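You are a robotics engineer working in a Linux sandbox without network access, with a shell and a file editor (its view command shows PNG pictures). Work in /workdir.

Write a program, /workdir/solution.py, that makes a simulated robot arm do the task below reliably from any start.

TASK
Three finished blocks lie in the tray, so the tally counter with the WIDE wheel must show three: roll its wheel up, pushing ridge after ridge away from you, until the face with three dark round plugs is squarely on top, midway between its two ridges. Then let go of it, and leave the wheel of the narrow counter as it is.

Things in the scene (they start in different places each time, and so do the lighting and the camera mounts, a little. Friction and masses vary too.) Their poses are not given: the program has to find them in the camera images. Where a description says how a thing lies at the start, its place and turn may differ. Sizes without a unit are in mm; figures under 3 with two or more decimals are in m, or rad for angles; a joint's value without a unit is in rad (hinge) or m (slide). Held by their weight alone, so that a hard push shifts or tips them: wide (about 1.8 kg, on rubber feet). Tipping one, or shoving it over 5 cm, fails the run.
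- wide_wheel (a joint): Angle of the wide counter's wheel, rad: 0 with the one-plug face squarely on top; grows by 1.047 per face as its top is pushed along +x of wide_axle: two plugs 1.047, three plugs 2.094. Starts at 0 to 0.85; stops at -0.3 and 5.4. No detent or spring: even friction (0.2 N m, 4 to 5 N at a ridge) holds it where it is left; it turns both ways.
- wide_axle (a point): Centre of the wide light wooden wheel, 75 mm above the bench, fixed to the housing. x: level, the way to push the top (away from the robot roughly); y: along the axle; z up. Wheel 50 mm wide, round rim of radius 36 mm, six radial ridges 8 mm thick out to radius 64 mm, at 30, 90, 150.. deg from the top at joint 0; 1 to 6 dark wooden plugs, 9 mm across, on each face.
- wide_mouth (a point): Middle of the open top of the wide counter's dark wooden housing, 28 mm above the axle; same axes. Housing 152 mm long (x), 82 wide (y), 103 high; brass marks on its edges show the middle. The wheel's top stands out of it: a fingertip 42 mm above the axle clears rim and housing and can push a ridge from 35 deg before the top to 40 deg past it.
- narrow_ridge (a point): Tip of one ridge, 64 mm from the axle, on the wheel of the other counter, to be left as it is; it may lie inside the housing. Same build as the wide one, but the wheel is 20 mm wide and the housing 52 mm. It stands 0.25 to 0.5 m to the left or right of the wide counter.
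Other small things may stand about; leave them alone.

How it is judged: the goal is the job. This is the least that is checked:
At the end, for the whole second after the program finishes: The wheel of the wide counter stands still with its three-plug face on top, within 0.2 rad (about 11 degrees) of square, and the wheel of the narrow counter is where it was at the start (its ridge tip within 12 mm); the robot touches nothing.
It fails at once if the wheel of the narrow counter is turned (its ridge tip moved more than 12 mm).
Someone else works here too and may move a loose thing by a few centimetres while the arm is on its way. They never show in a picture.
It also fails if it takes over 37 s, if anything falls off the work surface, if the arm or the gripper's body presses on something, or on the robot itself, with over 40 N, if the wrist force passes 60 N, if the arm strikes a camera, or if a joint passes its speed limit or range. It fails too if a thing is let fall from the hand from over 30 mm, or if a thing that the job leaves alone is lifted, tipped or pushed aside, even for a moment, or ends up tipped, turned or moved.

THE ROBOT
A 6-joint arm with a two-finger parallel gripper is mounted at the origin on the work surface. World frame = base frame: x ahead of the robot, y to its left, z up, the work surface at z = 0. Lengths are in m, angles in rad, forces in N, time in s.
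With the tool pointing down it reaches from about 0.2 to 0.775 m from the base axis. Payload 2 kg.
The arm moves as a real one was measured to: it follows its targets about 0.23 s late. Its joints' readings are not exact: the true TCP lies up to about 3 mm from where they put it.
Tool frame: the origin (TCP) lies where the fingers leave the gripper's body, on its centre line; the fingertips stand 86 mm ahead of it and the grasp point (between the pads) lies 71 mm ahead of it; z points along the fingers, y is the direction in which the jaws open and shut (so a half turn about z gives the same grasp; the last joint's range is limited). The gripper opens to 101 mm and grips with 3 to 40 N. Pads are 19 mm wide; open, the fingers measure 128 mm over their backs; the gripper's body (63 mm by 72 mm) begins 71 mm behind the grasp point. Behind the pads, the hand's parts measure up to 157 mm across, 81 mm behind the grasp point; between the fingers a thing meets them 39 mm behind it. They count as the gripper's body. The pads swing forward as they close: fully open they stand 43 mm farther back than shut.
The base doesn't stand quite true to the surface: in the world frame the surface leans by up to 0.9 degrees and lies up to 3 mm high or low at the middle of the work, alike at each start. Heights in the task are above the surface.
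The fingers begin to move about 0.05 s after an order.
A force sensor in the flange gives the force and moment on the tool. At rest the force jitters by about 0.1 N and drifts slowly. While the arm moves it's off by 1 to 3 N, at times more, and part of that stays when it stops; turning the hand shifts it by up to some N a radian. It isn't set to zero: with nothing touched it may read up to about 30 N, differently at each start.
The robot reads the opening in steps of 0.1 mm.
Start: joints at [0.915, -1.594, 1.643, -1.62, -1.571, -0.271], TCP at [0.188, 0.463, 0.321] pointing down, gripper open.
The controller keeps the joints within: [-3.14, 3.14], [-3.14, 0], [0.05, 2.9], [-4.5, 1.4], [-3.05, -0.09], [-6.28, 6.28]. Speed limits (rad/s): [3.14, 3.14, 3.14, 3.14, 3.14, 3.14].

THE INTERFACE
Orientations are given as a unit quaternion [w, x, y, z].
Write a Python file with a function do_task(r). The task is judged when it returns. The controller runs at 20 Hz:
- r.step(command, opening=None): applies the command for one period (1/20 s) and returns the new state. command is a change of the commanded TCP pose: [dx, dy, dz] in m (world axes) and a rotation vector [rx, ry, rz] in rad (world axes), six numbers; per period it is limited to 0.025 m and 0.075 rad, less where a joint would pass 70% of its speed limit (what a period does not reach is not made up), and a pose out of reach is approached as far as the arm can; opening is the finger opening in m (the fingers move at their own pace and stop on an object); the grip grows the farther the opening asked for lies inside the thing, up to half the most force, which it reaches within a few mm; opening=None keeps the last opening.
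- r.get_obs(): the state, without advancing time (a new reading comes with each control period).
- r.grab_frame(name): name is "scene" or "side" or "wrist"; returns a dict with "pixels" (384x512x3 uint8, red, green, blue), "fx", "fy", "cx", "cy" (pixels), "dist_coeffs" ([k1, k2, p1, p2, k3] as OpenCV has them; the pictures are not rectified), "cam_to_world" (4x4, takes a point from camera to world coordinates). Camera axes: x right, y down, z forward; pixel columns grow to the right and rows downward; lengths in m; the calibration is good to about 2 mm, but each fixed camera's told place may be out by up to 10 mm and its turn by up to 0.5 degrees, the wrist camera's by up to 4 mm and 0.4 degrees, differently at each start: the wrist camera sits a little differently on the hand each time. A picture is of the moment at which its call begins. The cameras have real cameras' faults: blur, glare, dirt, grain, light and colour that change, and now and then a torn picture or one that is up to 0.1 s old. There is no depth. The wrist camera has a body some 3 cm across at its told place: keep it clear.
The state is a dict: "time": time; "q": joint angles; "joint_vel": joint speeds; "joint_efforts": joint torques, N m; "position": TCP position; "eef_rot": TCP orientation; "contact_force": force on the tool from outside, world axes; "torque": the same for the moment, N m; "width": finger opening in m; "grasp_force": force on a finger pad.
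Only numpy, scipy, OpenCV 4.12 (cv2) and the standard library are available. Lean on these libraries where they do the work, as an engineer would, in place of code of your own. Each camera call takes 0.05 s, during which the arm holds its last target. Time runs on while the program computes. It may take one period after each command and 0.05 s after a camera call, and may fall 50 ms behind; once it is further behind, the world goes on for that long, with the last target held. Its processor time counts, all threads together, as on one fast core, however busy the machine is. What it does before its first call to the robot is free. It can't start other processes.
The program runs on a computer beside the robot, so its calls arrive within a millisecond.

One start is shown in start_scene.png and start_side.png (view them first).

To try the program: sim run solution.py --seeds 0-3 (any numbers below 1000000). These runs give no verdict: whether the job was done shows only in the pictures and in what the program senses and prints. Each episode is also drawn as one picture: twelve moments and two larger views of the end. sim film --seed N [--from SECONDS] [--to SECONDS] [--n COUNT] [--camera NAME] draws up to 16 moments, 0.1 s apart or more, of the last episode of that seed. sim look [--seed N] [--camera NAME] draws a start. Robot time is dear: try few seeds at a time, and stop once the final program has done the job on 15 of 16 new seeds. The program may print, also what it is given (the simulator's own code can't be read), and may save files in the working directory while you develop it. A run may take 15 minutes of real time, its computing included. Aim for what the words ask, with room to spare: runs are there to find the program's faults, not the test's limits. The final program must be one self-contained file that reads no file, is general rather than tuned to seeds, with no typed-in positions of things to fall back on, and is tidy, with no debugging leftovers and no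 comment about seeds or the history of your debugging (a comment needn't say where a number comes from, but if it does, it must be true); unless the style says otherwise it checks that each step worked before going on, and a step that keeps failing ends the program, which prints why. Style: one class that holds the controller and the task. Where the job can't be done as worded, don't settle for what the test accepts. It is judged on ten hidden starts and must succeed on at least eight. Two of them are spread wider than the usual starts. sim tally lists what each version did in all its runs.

View /workdir/start_scene.png

View /workdir/start_side.png

```bash
cd /workdir; ls -la; sim --help; nproc; python3 -c "import cv2,scipy,sys;print(cv2.__version__,scipy.__version__,sys.version)"
```

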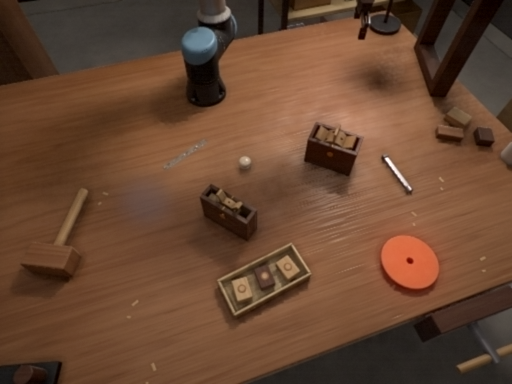

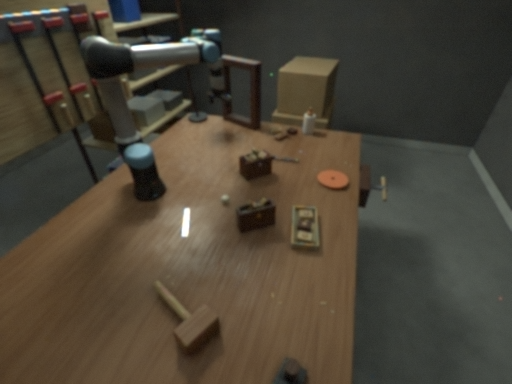

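```text
total 456
drwxr-xr-x  3 agent agent   4096 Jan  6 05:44 .
drwxr-xr-x 23 root  root    4096 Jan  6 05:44 ..
drwxr-xr-x  2 agent agent   4096 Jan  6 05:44 pics
-rw-r--r--  1 agent agent 219846 Jan  1  1970 start_scene.png
-rw-r--r--  1 agent agent 231762 Jan  1  1970 start_side.png
usage: sim [-h] {run,look,film,tally} ...

positional arguments:
  {run,look,film,tally}

options:
  -h, --help            show this help message and exit
4
4.12.0 1.16.1 3.13.15 (main, Aug  5 2026, 12:25:43) [GCC 15.3.0]
```

```bash
cd /workdir; for c in run look film tally; do sim $c --help; done; sim look --seed 1; sim look --seed 1 --camera wrist; ls pics
```

```text
usage: sim run [-h] [--seeds SEEDS] [--film] program

positional arguments:
  program

options:
  -h, --help     show this help message and exit
  --seeds SEEDS
  --film
usage: sim look [-h] [--seed SEED] [--camera CAMERA]

options:
  -h, --help       show this help message and exit
  --seed SEED
  --camera CAMERA
usage: sim film [-h] [--seed SEED] [--from START] [--to STOP] [--n N]
                [--camera CAMERA]

options:
  -h, --help       show this help message and exit
  --seed SEED
  --from START
  --to STOP
  --n N
  --camera CAMERA
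usage: sim tally [-h] [program]

positional arguments:
  program

options:
  -h, --help  show this help message and exit
picture: /workdir/pics/look_1.png
picture: /workdir/pics/look_2.png
look_1.png
look_2.png
```

View /workdir/pics/look_1.png

View /workdir/pics/look_2.png

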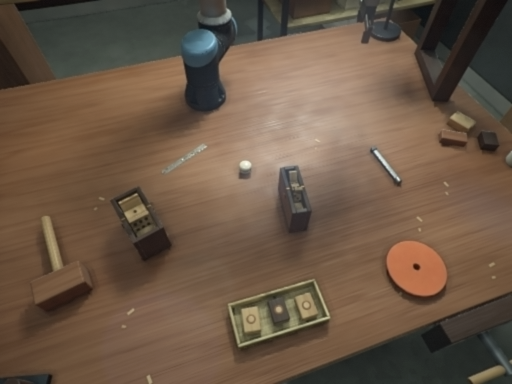

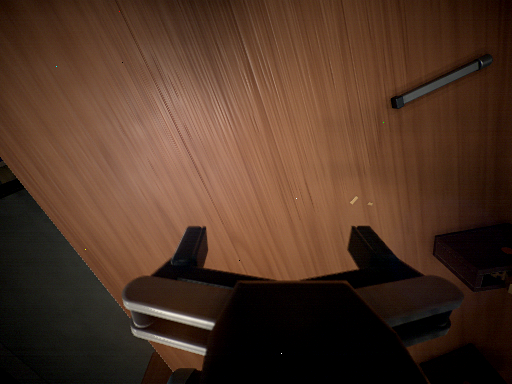

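```bash
cd /workdir; for s in 2 3 4 5 6 7 8 9 10 11 12 13; do sim look --seed $s; done; python3 -c "
import cv2,numpy as np
im=[cv2.imread(f'pics/look_{i}.png') for i in range(3,15)]
print(im[0].shape)
cv2.imwrite('m.png',np.vstack([np.hstack(im[i:i+3]) for i in range(0,12,3)]))"
```

View /workdir/m.png

```text
picture: /workdir/pics/look_3.png
picture: /workdir/pics/look_4.png
picture: /workdir/pics/look_5.png
picture: /workdir/pics/look_6.png
picture: /workdir/pics/look_7.png
picture: /workdir/pics/look_8.png
picture: /workdir/pics/look_9.png
picture: /workdir/pics/look_10.png
picture: /workdir/pics/look_11.png
picture: /workdir/pics/look_12.png
picture: /workdir/pics/look_13.png
picture: /workdir/pics/look_14.png
(384, 512, 3)
```

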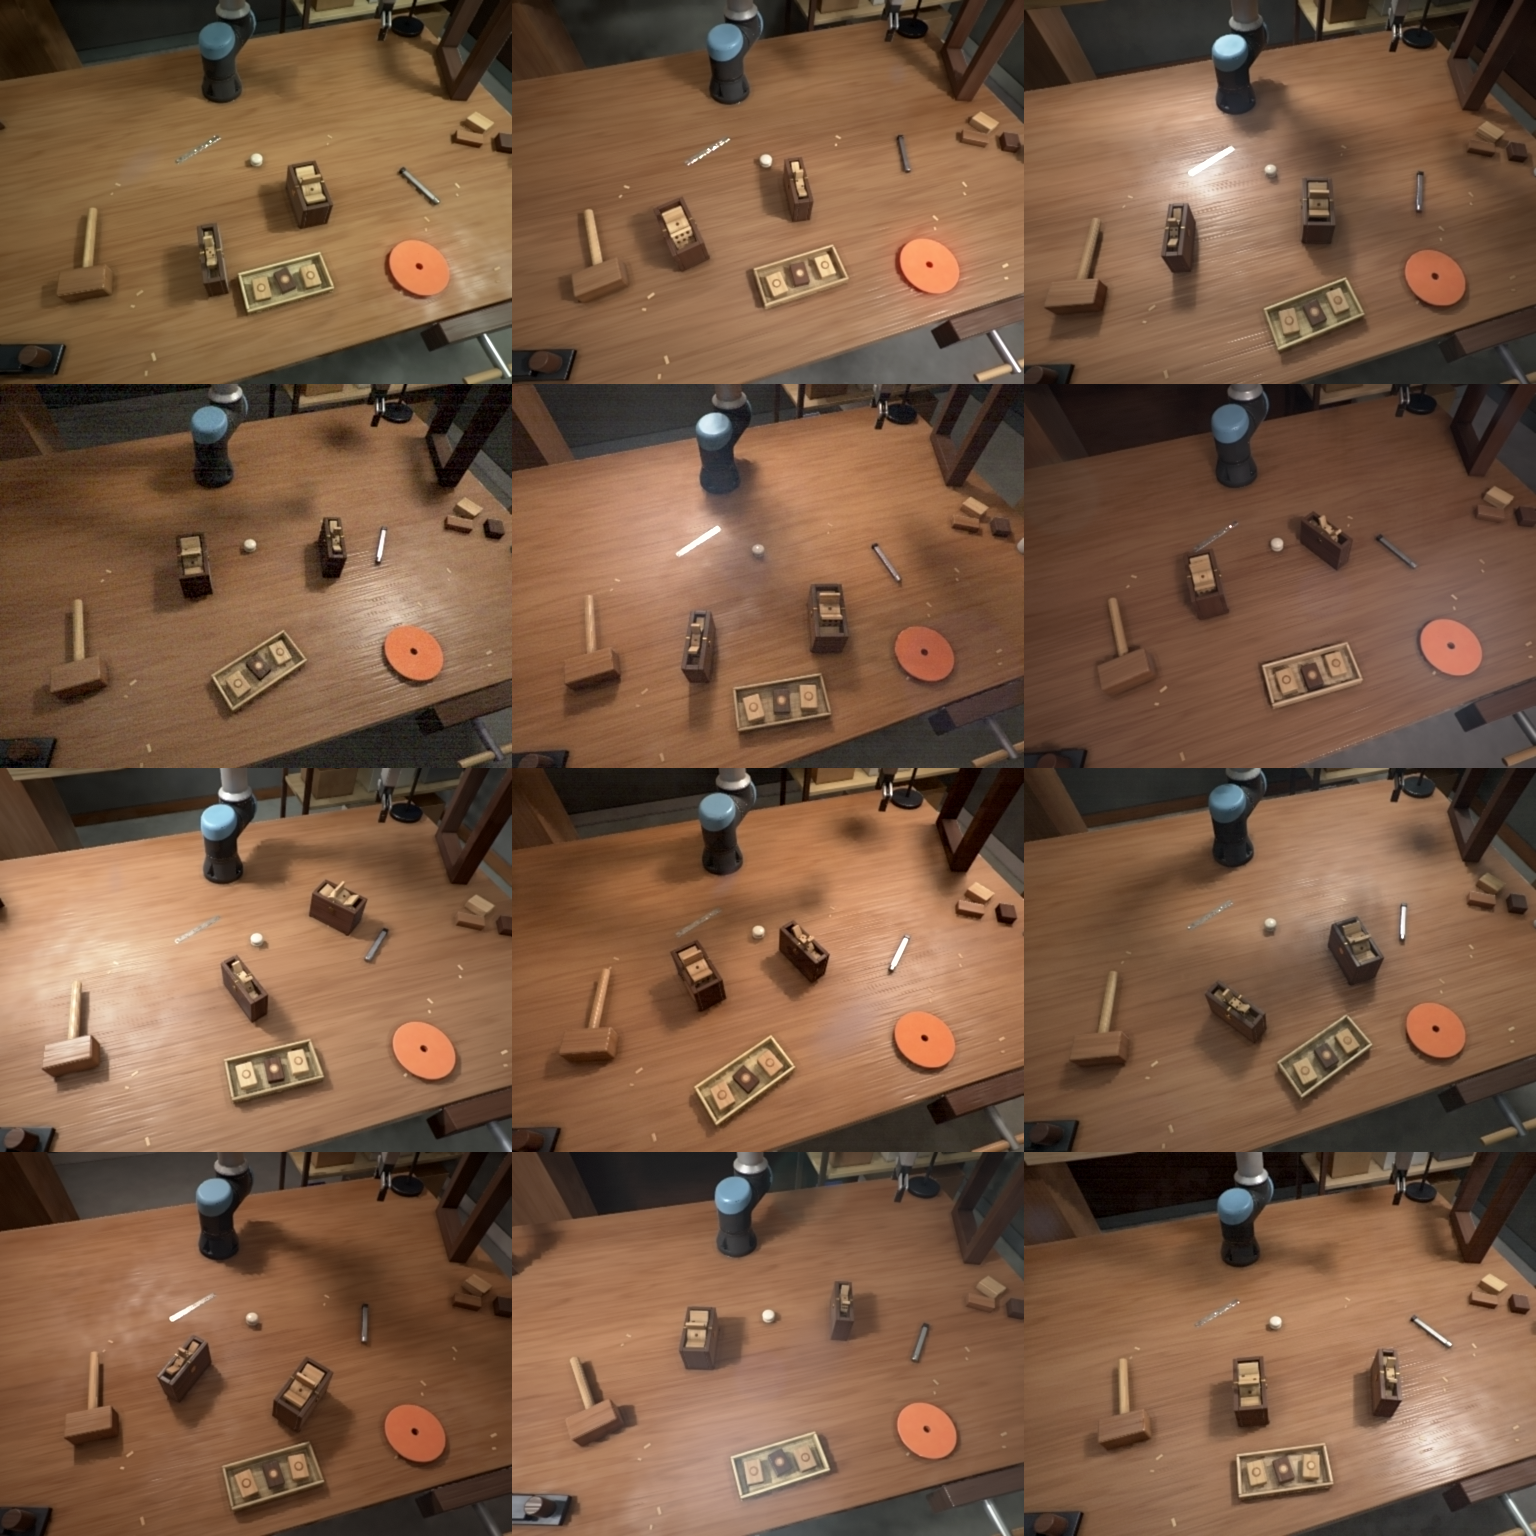

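```bash
cd /workdir; mkdir -p d; cat > probe.py <<'E'
import numpy as np, pickle, time
from scipy.spatial.transform import Rotation as R
def do_task(r):
    np.set_printoptions(precision=4,suppress=True)
    o=r.get_obs(); print(o)
    out={}
    for n in ['scene','side','wrist']:
        f=r.grab_frame(n); out[n]=f
        print(n,{k:v for k,v in f.items() if k!='pixels'})
    T=np.eye(4);q=o['eef_rot'];T[:3,:3]=R.from_quat([*q[1:],q[0]]).as_matrix();T[:3,3]=o['position']
    print(T); print(np.linalg.inv(T)@out['wrist']['cam_to_world'])
    pickle.dump(out,open('d/p%d.pkl'%(time.time()*1000),'wb'))
E
sim run probe.py --seeds 2-3; ls d
```

```text
seed 2: ran (1.45 s)
  peaks (forces smoothed over 0.04 s; joint_speed as a share of its limit): {'wrist_N': 0.02, 'joint_speed': 0.0}
  printed:
    {'time': 0.0, 'q': array([ 0.9147, -1.5939,  1.6434, -1.6203, -1.5708, -0.2713]), 'joint_vel': array([-0.0007, -0.0007,  0.0004,  0.0014,  0.0002, -0.0012]), 'joint_efforts': array([  0.3086, -21.8034, -22.4946,  -2.423 ,   0.0095,  -0.0198]), 'position': array([0.1877, 0.4634, 0.3212]), 'eef_rot': array([0.    , 0.8293, 0.5588, 0.    ]), 'contact_force': array([-0.193 , -1.2058, -5.8525]), 'torque': array([ 0.0505,  0.0791, -0.0171]), 'grasp_force': 0.0, 'width': 0.10082}
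    scene {'fx': 348.8213333333333, 'fy': 348.8213333333333, 'cx': 255.5, 'cy': 191.5, 'dist_coeffs': array([-0.05,  0.06,  0.  ,  0.  ,  0.  ]), 'cam_to_world': array([[ 0.2557,  0.8075, -0.5316,  1.0334],
           [ 0.9668, -0.2145,  0.139 , -0.1324],
           [-0.0018, -0.5495, -0.8355,  0.8737],
           [ 0.    ,  0.    ,  0.    ,  1.    ]])}
    side {'fx': 280.064, 'fy': 280.064, 'cx': 254.54000000000002, 'cy': 192.076, 'dist_coeffs': array([0., 0., 0., 0., 0.]), 'cam_to_world': array([[ 0.9595,  0.2019, -0.1964,  0.7773],
           [ 0.2804, -0.6205,  0.7324, -0.8439],
           [ 0.026 , -0.7578, -0.652 ,  0.8482],
           [ 0.    ,  0.    ,  0.    ,  1.    ]])}
    wrist {'fx': 216.608, 'fy': 231.52, 'cx': 252.14, 'cy': 189.1, 'dist_coeffs': array([0., 0., 0., 0., 0.]), 'cam_to_world': array([[ 0.9271, -0.3453, -0.1456,  0.2021],
           [-0.3747, -0.854 , -0.3608,  0.5537],
           [ 0.0003,  0.3891, -0.9212,  0.4091],
           [ 0.    ,  0.    ,  0.    ,  1.    ]])}
    [[ 0.3754  0.9269  0.      0.1877]
     [ 0.9269 -0.3754  0.      0.4634]
     [ 0.      0.     -1.      0.3212]
     [ 0.      0.      0.      1.    ]]
    [[ 0.0007 -0.9212 -0.3891  0.0891]
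     [ 1.      0.0006  0.0005 -0.0205]
     [-0.0003 -0.3891  0.9212 -0.0879]
     [ 0.      0.      0.      1.    ]]
seed 3: ran (1.45 s)
  peaks (forces smoothed over 0.04 s; joint_speed as a share of its limit): {'wrist_N': 0.02, 'joint_speed': 0.0}
  printed:
    {'time': 0.0, 'q': array([ 0.9147, -1.5939,  1.6434, -1.6203, -1.5708, -0.2713]), 'joint_vel': array([-0.0009,  0.001 , -0.0005,  0.0017, -0.0011, -0.0008]), 'joint_efforts': array([  0.2856, -21.8441, -22.5008,  -2.3922,   0.0225,  -0.0039]), 'position': array([0.1877, 0.4634, 0.3212]), 'eef_rot': array([0.    , 0.8293, 0.5588, 0.    ]), 'contact_force': array([2.0569, 0.3652, 0.9216]), 'torque': array([ 0.0063, -0.0296, -0.009 ]), 'grasp_force': 0.0, 'width': 0.10082}
    scene {'fx': 348.8213333333333, 'fy': 348.8213333333333, 'cx': 255.5, 'cy': 191.5, 'dist_coeffs': array([-0.05,  0.06,  0.  ,  0.  ,  0.  ]), 'cam_to_world': array([[ 0.2728,  0.8039, -0.5286,  1.0339],
           [ 0.9621, -0.2272,  0.1509, -0.1469],
           [ 0.0012, -0.5497, -0.8354,  0.8753],
           [ 0.    ,  0.    ,  0.    ,  1.    ]])}
    side {'fx': 280.064, 'fy': 280.064, 'cx': 254.54000000000002, 'cy': 192.076, 'dist_coeffs': array([0., 0., 0., 0., 0.]), 'cam_to_world': array([[ 0.9589,  0.1923, -0.2085,  0.76  ],
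           [ 0.283 , -0.6014,  0.7471, -0.8364],
           [ 0.0182, -0.7754, -0.6312,  0.8133],
           [ 0.    ,  0.    ,  0.    ,  1.    ]])}
    wrist {'fx': 216.608, 'fy': 231.52, 'cx': 252.14, 'cy': 189.1, 'dist_coeffs': array([0., 0., 0., 0., 0.]), 'cam_to_world': array([[ 0.9271, -0.3453, -0.1456,  0.2021],
           [-0.3747, -0.854 , -0.3608,  0.5537],
           [ 0.0003,  0.3891, -0.9212,  0.4091],
           [ 0.    ,  0.    ,  0.    ,  1.    ]])}
    [[ 0.3754  0.9269  0.      0.1877]
     [ 0.9269 -0.3754  0.      0.4634]
     [ 0.      0.     -1.      0.3212]
     [ 0.      0.      0.      1.    ]]
    [[ 0.0007 -0.9212 -0.3891  0.0891]
     [ 1.      0.0006  0.0005 -0.0205]
     [-0.0003 -0.3891  0.9212 -0.0879]
     [ 0.      0.      0.      1.    ]]
2 run
p1799214341313.pkl
p1799214341324.pkl
```

```bash
cd /workdir; cat > t1.py <<'E'
import pickle,glob,cv2,numpy as np
o=[]
for p in sorted(glob.glob('d/p*.pkl')):
    f=pickle.load(open(p,'rb'))['scene']
    K=np.array([[f['fx'],0,f['cx']],[0,f['fy'],f['cy']],[0,0,1]]);T=f['cam_to_world']
    for uv in [(309,185),(211,250),(165,225),(285,180)]:
        d=T[:3,:3]@np.r_[cv2.undistortPoints(np.array([[uv]],float),K,f['dist_coeffs']).ravel(),1]
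        print(uv,T[:3,3]+d*(0.103-T[2,3])/d[2])
    o.append(cv2.resize(f['pixels'][140:310,130:360,::-1],None,fx=4,fy=4,interpolation=cv2.INTER_CUBIC))
cv2.imwrite('m.png',np.hstack(o))
E
python3 t1.py
```

View /workdir/m.png

```text
(309, 185) [0.56431229 0.13662694 0.103     ]
(211, 250) [ 0.67747225 -0.15546421  0.103     ]
(165, 225) [ 0.58024081 -0.25247257  0.103     ]
(285, 180) [0.53117765 0.07971713 0.103     ]
(309, 185) [0.55972315 0.13974571 0.103     ]
(211, 250) [ 0.67736158 -0.14952429  0.103     ]
(165, 225) [ 0.58182502 -0.24813086  0.103     ]
(285, 180) [0.52756762 0.08246434 0.103     ]
```

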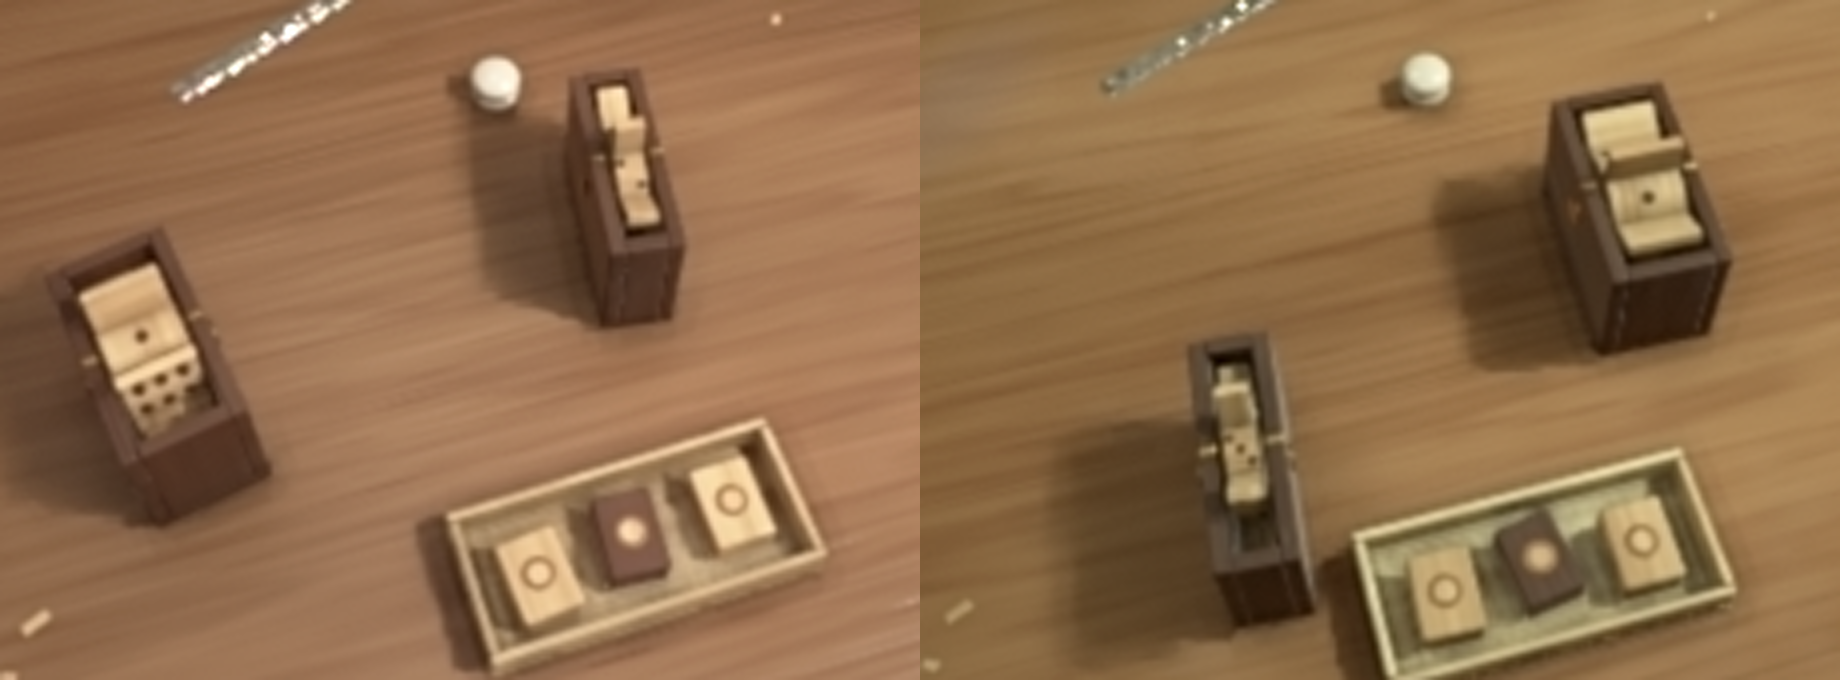

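```bash
cd /workdir; cat > det.py <<'E'
import numpy as np, cv2
from scipy.spatial.transform import Rotation as R
def project(f,P):
    T=f['cam_to_world']; c=(P-T[:3,3])@T[:3,:3]
    x=c[...,:2]/c[...,2:]; r2=(x*x).sum(-1,keepdims=True); k=f['dist_coeffs']
    x=x*(1+r2*(k[0]+r2*(k[1]+r2*k[4])))
    return x*[f['fx'],f['fy']]+[f['cx'],f['cy']]
def back(f,uv,z):
    K=np.array([[f['fx'],0,f['cx']],[0,f['fy'],f['cy']],[0,0,1]]);T=f['cam_to_world']
    n=cv2.undistortPoints(np.asarray(uv,float).reshape(-1,1,2),K,f['dist_coeffs']).reshape(-1,2)
    d=np.c_[n,np.ones(len(n))]@T[:3,:3].T
    return T[:3,3]+d*((z-T[2,3])/d[:,2:])
def box(hx,hy,z0,z1): return np.array([[x,y,z] for x in(-hx,hx) for y in(-hy,hy) for z in(z0,z1)])
def template(f,xy,yaw,hw):
    M=R.from_euler('z',yaw).as_matrix(); o=np.r_[xy,0.075]
    c=np.round(project(f,o)); H=44
    def poly(img,P,v):
        p=cv2.convexHull(((project(f,P@M.T+o)-c+H)*16).astype(np.int32)); cv2.fillConvexPoly(img,p,v,cv2.LINE_AA,4)
    t=np.full((2*H+1,2*H+1),170,np.uint8); m=np.zeros_like(t)
    b=box(.076,hw+.016,-.075,.028)
    poly(t,b,40); poly(m,b,255)
    poly(t,np.vstack([box(.05,hw,.028,.028),box(.025,hw,.045,.045)]),200)
    m=cv2.dilate(m,np.ones((9,9),np.uint8))
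    x,y,w,h=cv2.boundingRect(m)
    return t[y:y+h,x:x+w],m[y:y+h,x:x+w],(c-H+[x,y]).astype(int),project(f,o)
def detect(f):
    g=cv2.cvtColor(f['pixels'],cv2.COLOR_RGB2GRAY)
    g=cv2.GaussianBlur(f['pixels'][...,0],(0,0),0.7)
    L=np.log(g.astype(np.float32)+10)-np.log(cv2.medianBlur(g,81).astype(np.float32)+10)
    D=cv2.GaussianBlur(np.clip(-L,0,.8),(0,0),9)
    v,u=np.nonzero((D==cv2.dilate(D,np.ones((25,25),np.uint8)))&(D>.05))
    P=back(f,np.c_[u,v],.06); rr=np.hypot(P[:,0],P[:,1])
    ok=(rr>.22)&(rr<.85)&(P[:,0]>.1)
    order=[i for i in np.argsort(-D[v,u]) if ok[i]][:6]
    Lp=cv2.copyMakeBorder(np.clip(L,-.8,.3),80,80,80,80,cv2.BORDER_CONSTANT,value=0); S=16
    res=[]
    for i in order:
        row=[]
        for hw in(.025,.010):
            best=(-1,)
            for yaw in np.radians(np.arange(-84,91,6)):
                t,m,tl,c=template(f,P[i,:2],yaw,hw)
                x,y=tl+80-S
                s=cv2.matchTemplate(Lp[y:y+t.shape[0]+2*S,x:x+t.shape[1]+2*S],t.astype(np.float32),cv2.TM_CCOEFF_NORMED,mask=(m>0).astype(np.float32))
                _,mx,_,loc=cv2.minMaxLoc(s)
                if mx>best[0]: best=(mx,back(f,c+loc-S,.075)[0],yaw)
            row.append(best)
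        res.append(row)
    return res
if __name__=='__main__':
    import pickle,glob,time
    f=pickle.load(open(sorted(glob.glob('d/p*.pkl'))[0],'rb'))['scene']
    for n in ['start_scene.png']+[f'pics/look_{i}.png' for i in [1]+list(range(3,15))]:
        f['pixels']=cv2.imread(n)[...,::-1].copy(); t=time.process_time(); res=detect(f); print(n,round(time.process_time()-t,2))
        for w,nn in res: print('   %.2f %.2f'%(w[0],nn[0]),w[1].round(3),round(np.degrees(w[2])),round(np.degrees(nn[2])))
E
python3 det.py
```

```text
start_scene.png 0.98
   0.73 0.72 [0.433 0.27  0.075] 48 48
   0.43 0.59 [0.197 0.811 0.075] -54 -54
   0.54 0.67 [ 0.558 -0.08   0.075] 36 36
   0.43 0.44 [ 0.58  -0.545  0.075] -78 -84
   0.64 0.67 [0.145 0.582 0.075] 42 36
   0.38 0.35 [ 0.786 -0.071  0.075] -78 -84
pics/look_1.png 0.94
   0.48 0.47 [ 0.556 -0.311  0.075] 18 -66
   0.54 0.62 [0.223 0.799 0.075] -48 -54
   0.41 0.55 [0.61  0.128 0.075] 90 -12
   0.40 0.61 [0.587 0.096 0.075] -12 -6
   0.30 0.32 [ 0.852 -0.088  0.075] -12 6
   0.44 0.44 [0.48  0.717 0.075] 54 60
pics/look_3.png 0.96
   0.59 0.60 [0.588 0.108 0.075] 84 72
   0.61 0.61 [0.234 0.82  0.075] 42 42
   0.29 0.35 [ 0.72  -0.179  0.075] 78 78
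   0.45 0.48 [ 0.664 -0.455  0.075] 78 84
   0.30 0.34 [0.771 0.031 0.075] 42 48
   0.39 0.39 [ 0.6   -0.194  0.075] -36 -54
pics/look_4.png 1.04
   0.44 0.58 [0.537 0.084 0.075] -24 -6
   0.50 0.54 [ 0.605 -0.275  0.075] 66 66
   0.60 0.60 [0.183 0.804 0.075] -30 -18
   0.29 0.26 [ 0.763 -0.063  0.075] 24 0
   0.32 0.34 [ 0.793 -0.051  0.075] 30 12
   0.32 0.36 [ 0.641 -0.497  0.075] 42 66
pics/look_5.png 1.02
   0.32 0.56 [ 0.592 -0.32   0.075] 30 -6
   0.37 0.41 [0.619 0.046 0.075] 78 -72
   0.51 0.59 [0.268 0.798 0.075] -48 -54
   0.38 0.39 [ 0.796 -0.035  0.075] -84 -84
   0.52 0.47 [0.511 0.611 0.075] 36 48
   0.28 0.29 [ 0.587 -0.518  0.075] -12 -12
pics/look_6.png 1.0
   0.47 0.61 [0.485 0.242 0.075] -36 -18
   0.49 0.60 [0.206 0.802 0.075] 54 -54
   0.57 0.60 [ 0.479 -0.195  0.075] -84 -84
   0.28 0.29 [ 0.807 -0.119  0.075] -78 66
   0.29 0.29 [ 0.802 -0.107  0.075] -72 36
   0.50 0.52 [0.499 0.722 0.075] 48 48
pics/look_7.png 1.02
   0.26 0.36 [ 0.692 -0.26   0.075] 54 -18
   0.48 0.49 [ 0.664 -0.471  0.075] -72 -84
   0.26 0.37 [0.709 0.073 0.075] 60 84
   0.45 0.54 [0.227 0.813 0.075] -54 -54
   0.39 0.40 [0.579 0.137 0.075] 72 78
   0.37 0.40 [ 0.786 -0.088  0.075] 78 78
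pics/look_8.png 0.99
   0.69 0.78 [0.422 0.173 0.075] 30 30
   0.65 0.68 [0.075 0.893 0.075] -18 -12
   0.48 0.47 [ 0.511 -0.189  0.075] 90 36
   0.30 0.30 [0.818 0.032 0.075] 18 18
   0.58 0.64 [ 0.691 -0.418  0.075] -78 -78
   0.39 0.40 [0.503 0.377 0.075] 42 18
pics/look_9.png 0.95
   0.78 0.80 [0.391 0.302 0.075] 42 42
   0.56 0.57 [ 0.666 -0.5    0.075] 78 90
   0.36 0.60 [ 0.619 -0.032  0.075] 24 18
   0.37 0.39 [ 0.085 -0.733  0.075] 30 24
   0.49 0.59 [0.133 0.172 0.075] -48 -60
   0.35 0.37 [ 0.507 -0.509  0.075] 36 18
pics/look_10.png 1.0
   0.55 0.71 [0.52  0.114 0.075] 24 18
   0.49 0.50 [ 0.532 -0.195  0.075] 12 -78
   0.60 0.60 [0.219 0.785 0.075] 48 -54
   0.50 0.53 [ 0.645 -0.476  0.075] 84 84
   0.27 0.34 [ 0.853 -0.179  0.075] -84 -72
   0.46 0.48 [0.499 0.719 0.075] 48 42
pics/look_11.png 0.96
   0.52 0.58 [0.578 0.204 0.075] 0 6
   0.51 0.64 [0.192 0.857 0.075] -54 -54
   0.49 0.52 [ 0.657 -0.48   0.075] 84 84
   0.44 0.60 [ 0.645 -0.15   0.075] 18 36
   0.33 0.30 [ 0.841 -0.005  0.075] -84 -72
   0.62 0.67 [0.122 0.651 0.075] 54 30
pics/look_12.png 1.04
   0.53 0.67 [ 0.548 -0.217  0.075] -48 -48
   0.51 0.53 [ 0.645 -0.447  0.075] 84 90
   0.57 0.40 [0.706 0.064 0.075] -48 90
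   0.56 0.42 [0.699 0.082 0.075] -54 18
   0.28 0.37 [ 0.86  -0.107  0.075] -12 90
   0.27 0.32 [ 0.491 -0.443  0.075] -6 0
pics/look_13.png 1.02
   0.59 0.61 [ 0.46  -0.177  0.075] -18 -84
   0.45 0.55 [ 0.628 -0.448  0.075] -78 -72
   0.45 0.54 [0.461 0.268 0.075] -18 -24
   0.36 0.44 [ 0.48  -0.517  0.075] 12 24
   0.58 0.64 [0.283 0.833 0.075] -30 -12
   0.27 0.32 [ 0.818 -0.018  0.075] 84 90
pics/look_14.png 1.0
   0.32 0.48 [0.735 0.236 0.075] -66 -30
   0.47 0.54 [ 0.672 -0.146  0.075] 78 84
   0.58 0.57 [0.27  0.749 0.075] 42 -54
   0.50 0.53 [ 0.66  -0.421  0.075] 90 90
   0.53 0.52 [0.527 0.71  0.075] 54 48
   0.63 0.65 [0.181 0.211 0.075] 72 72
```

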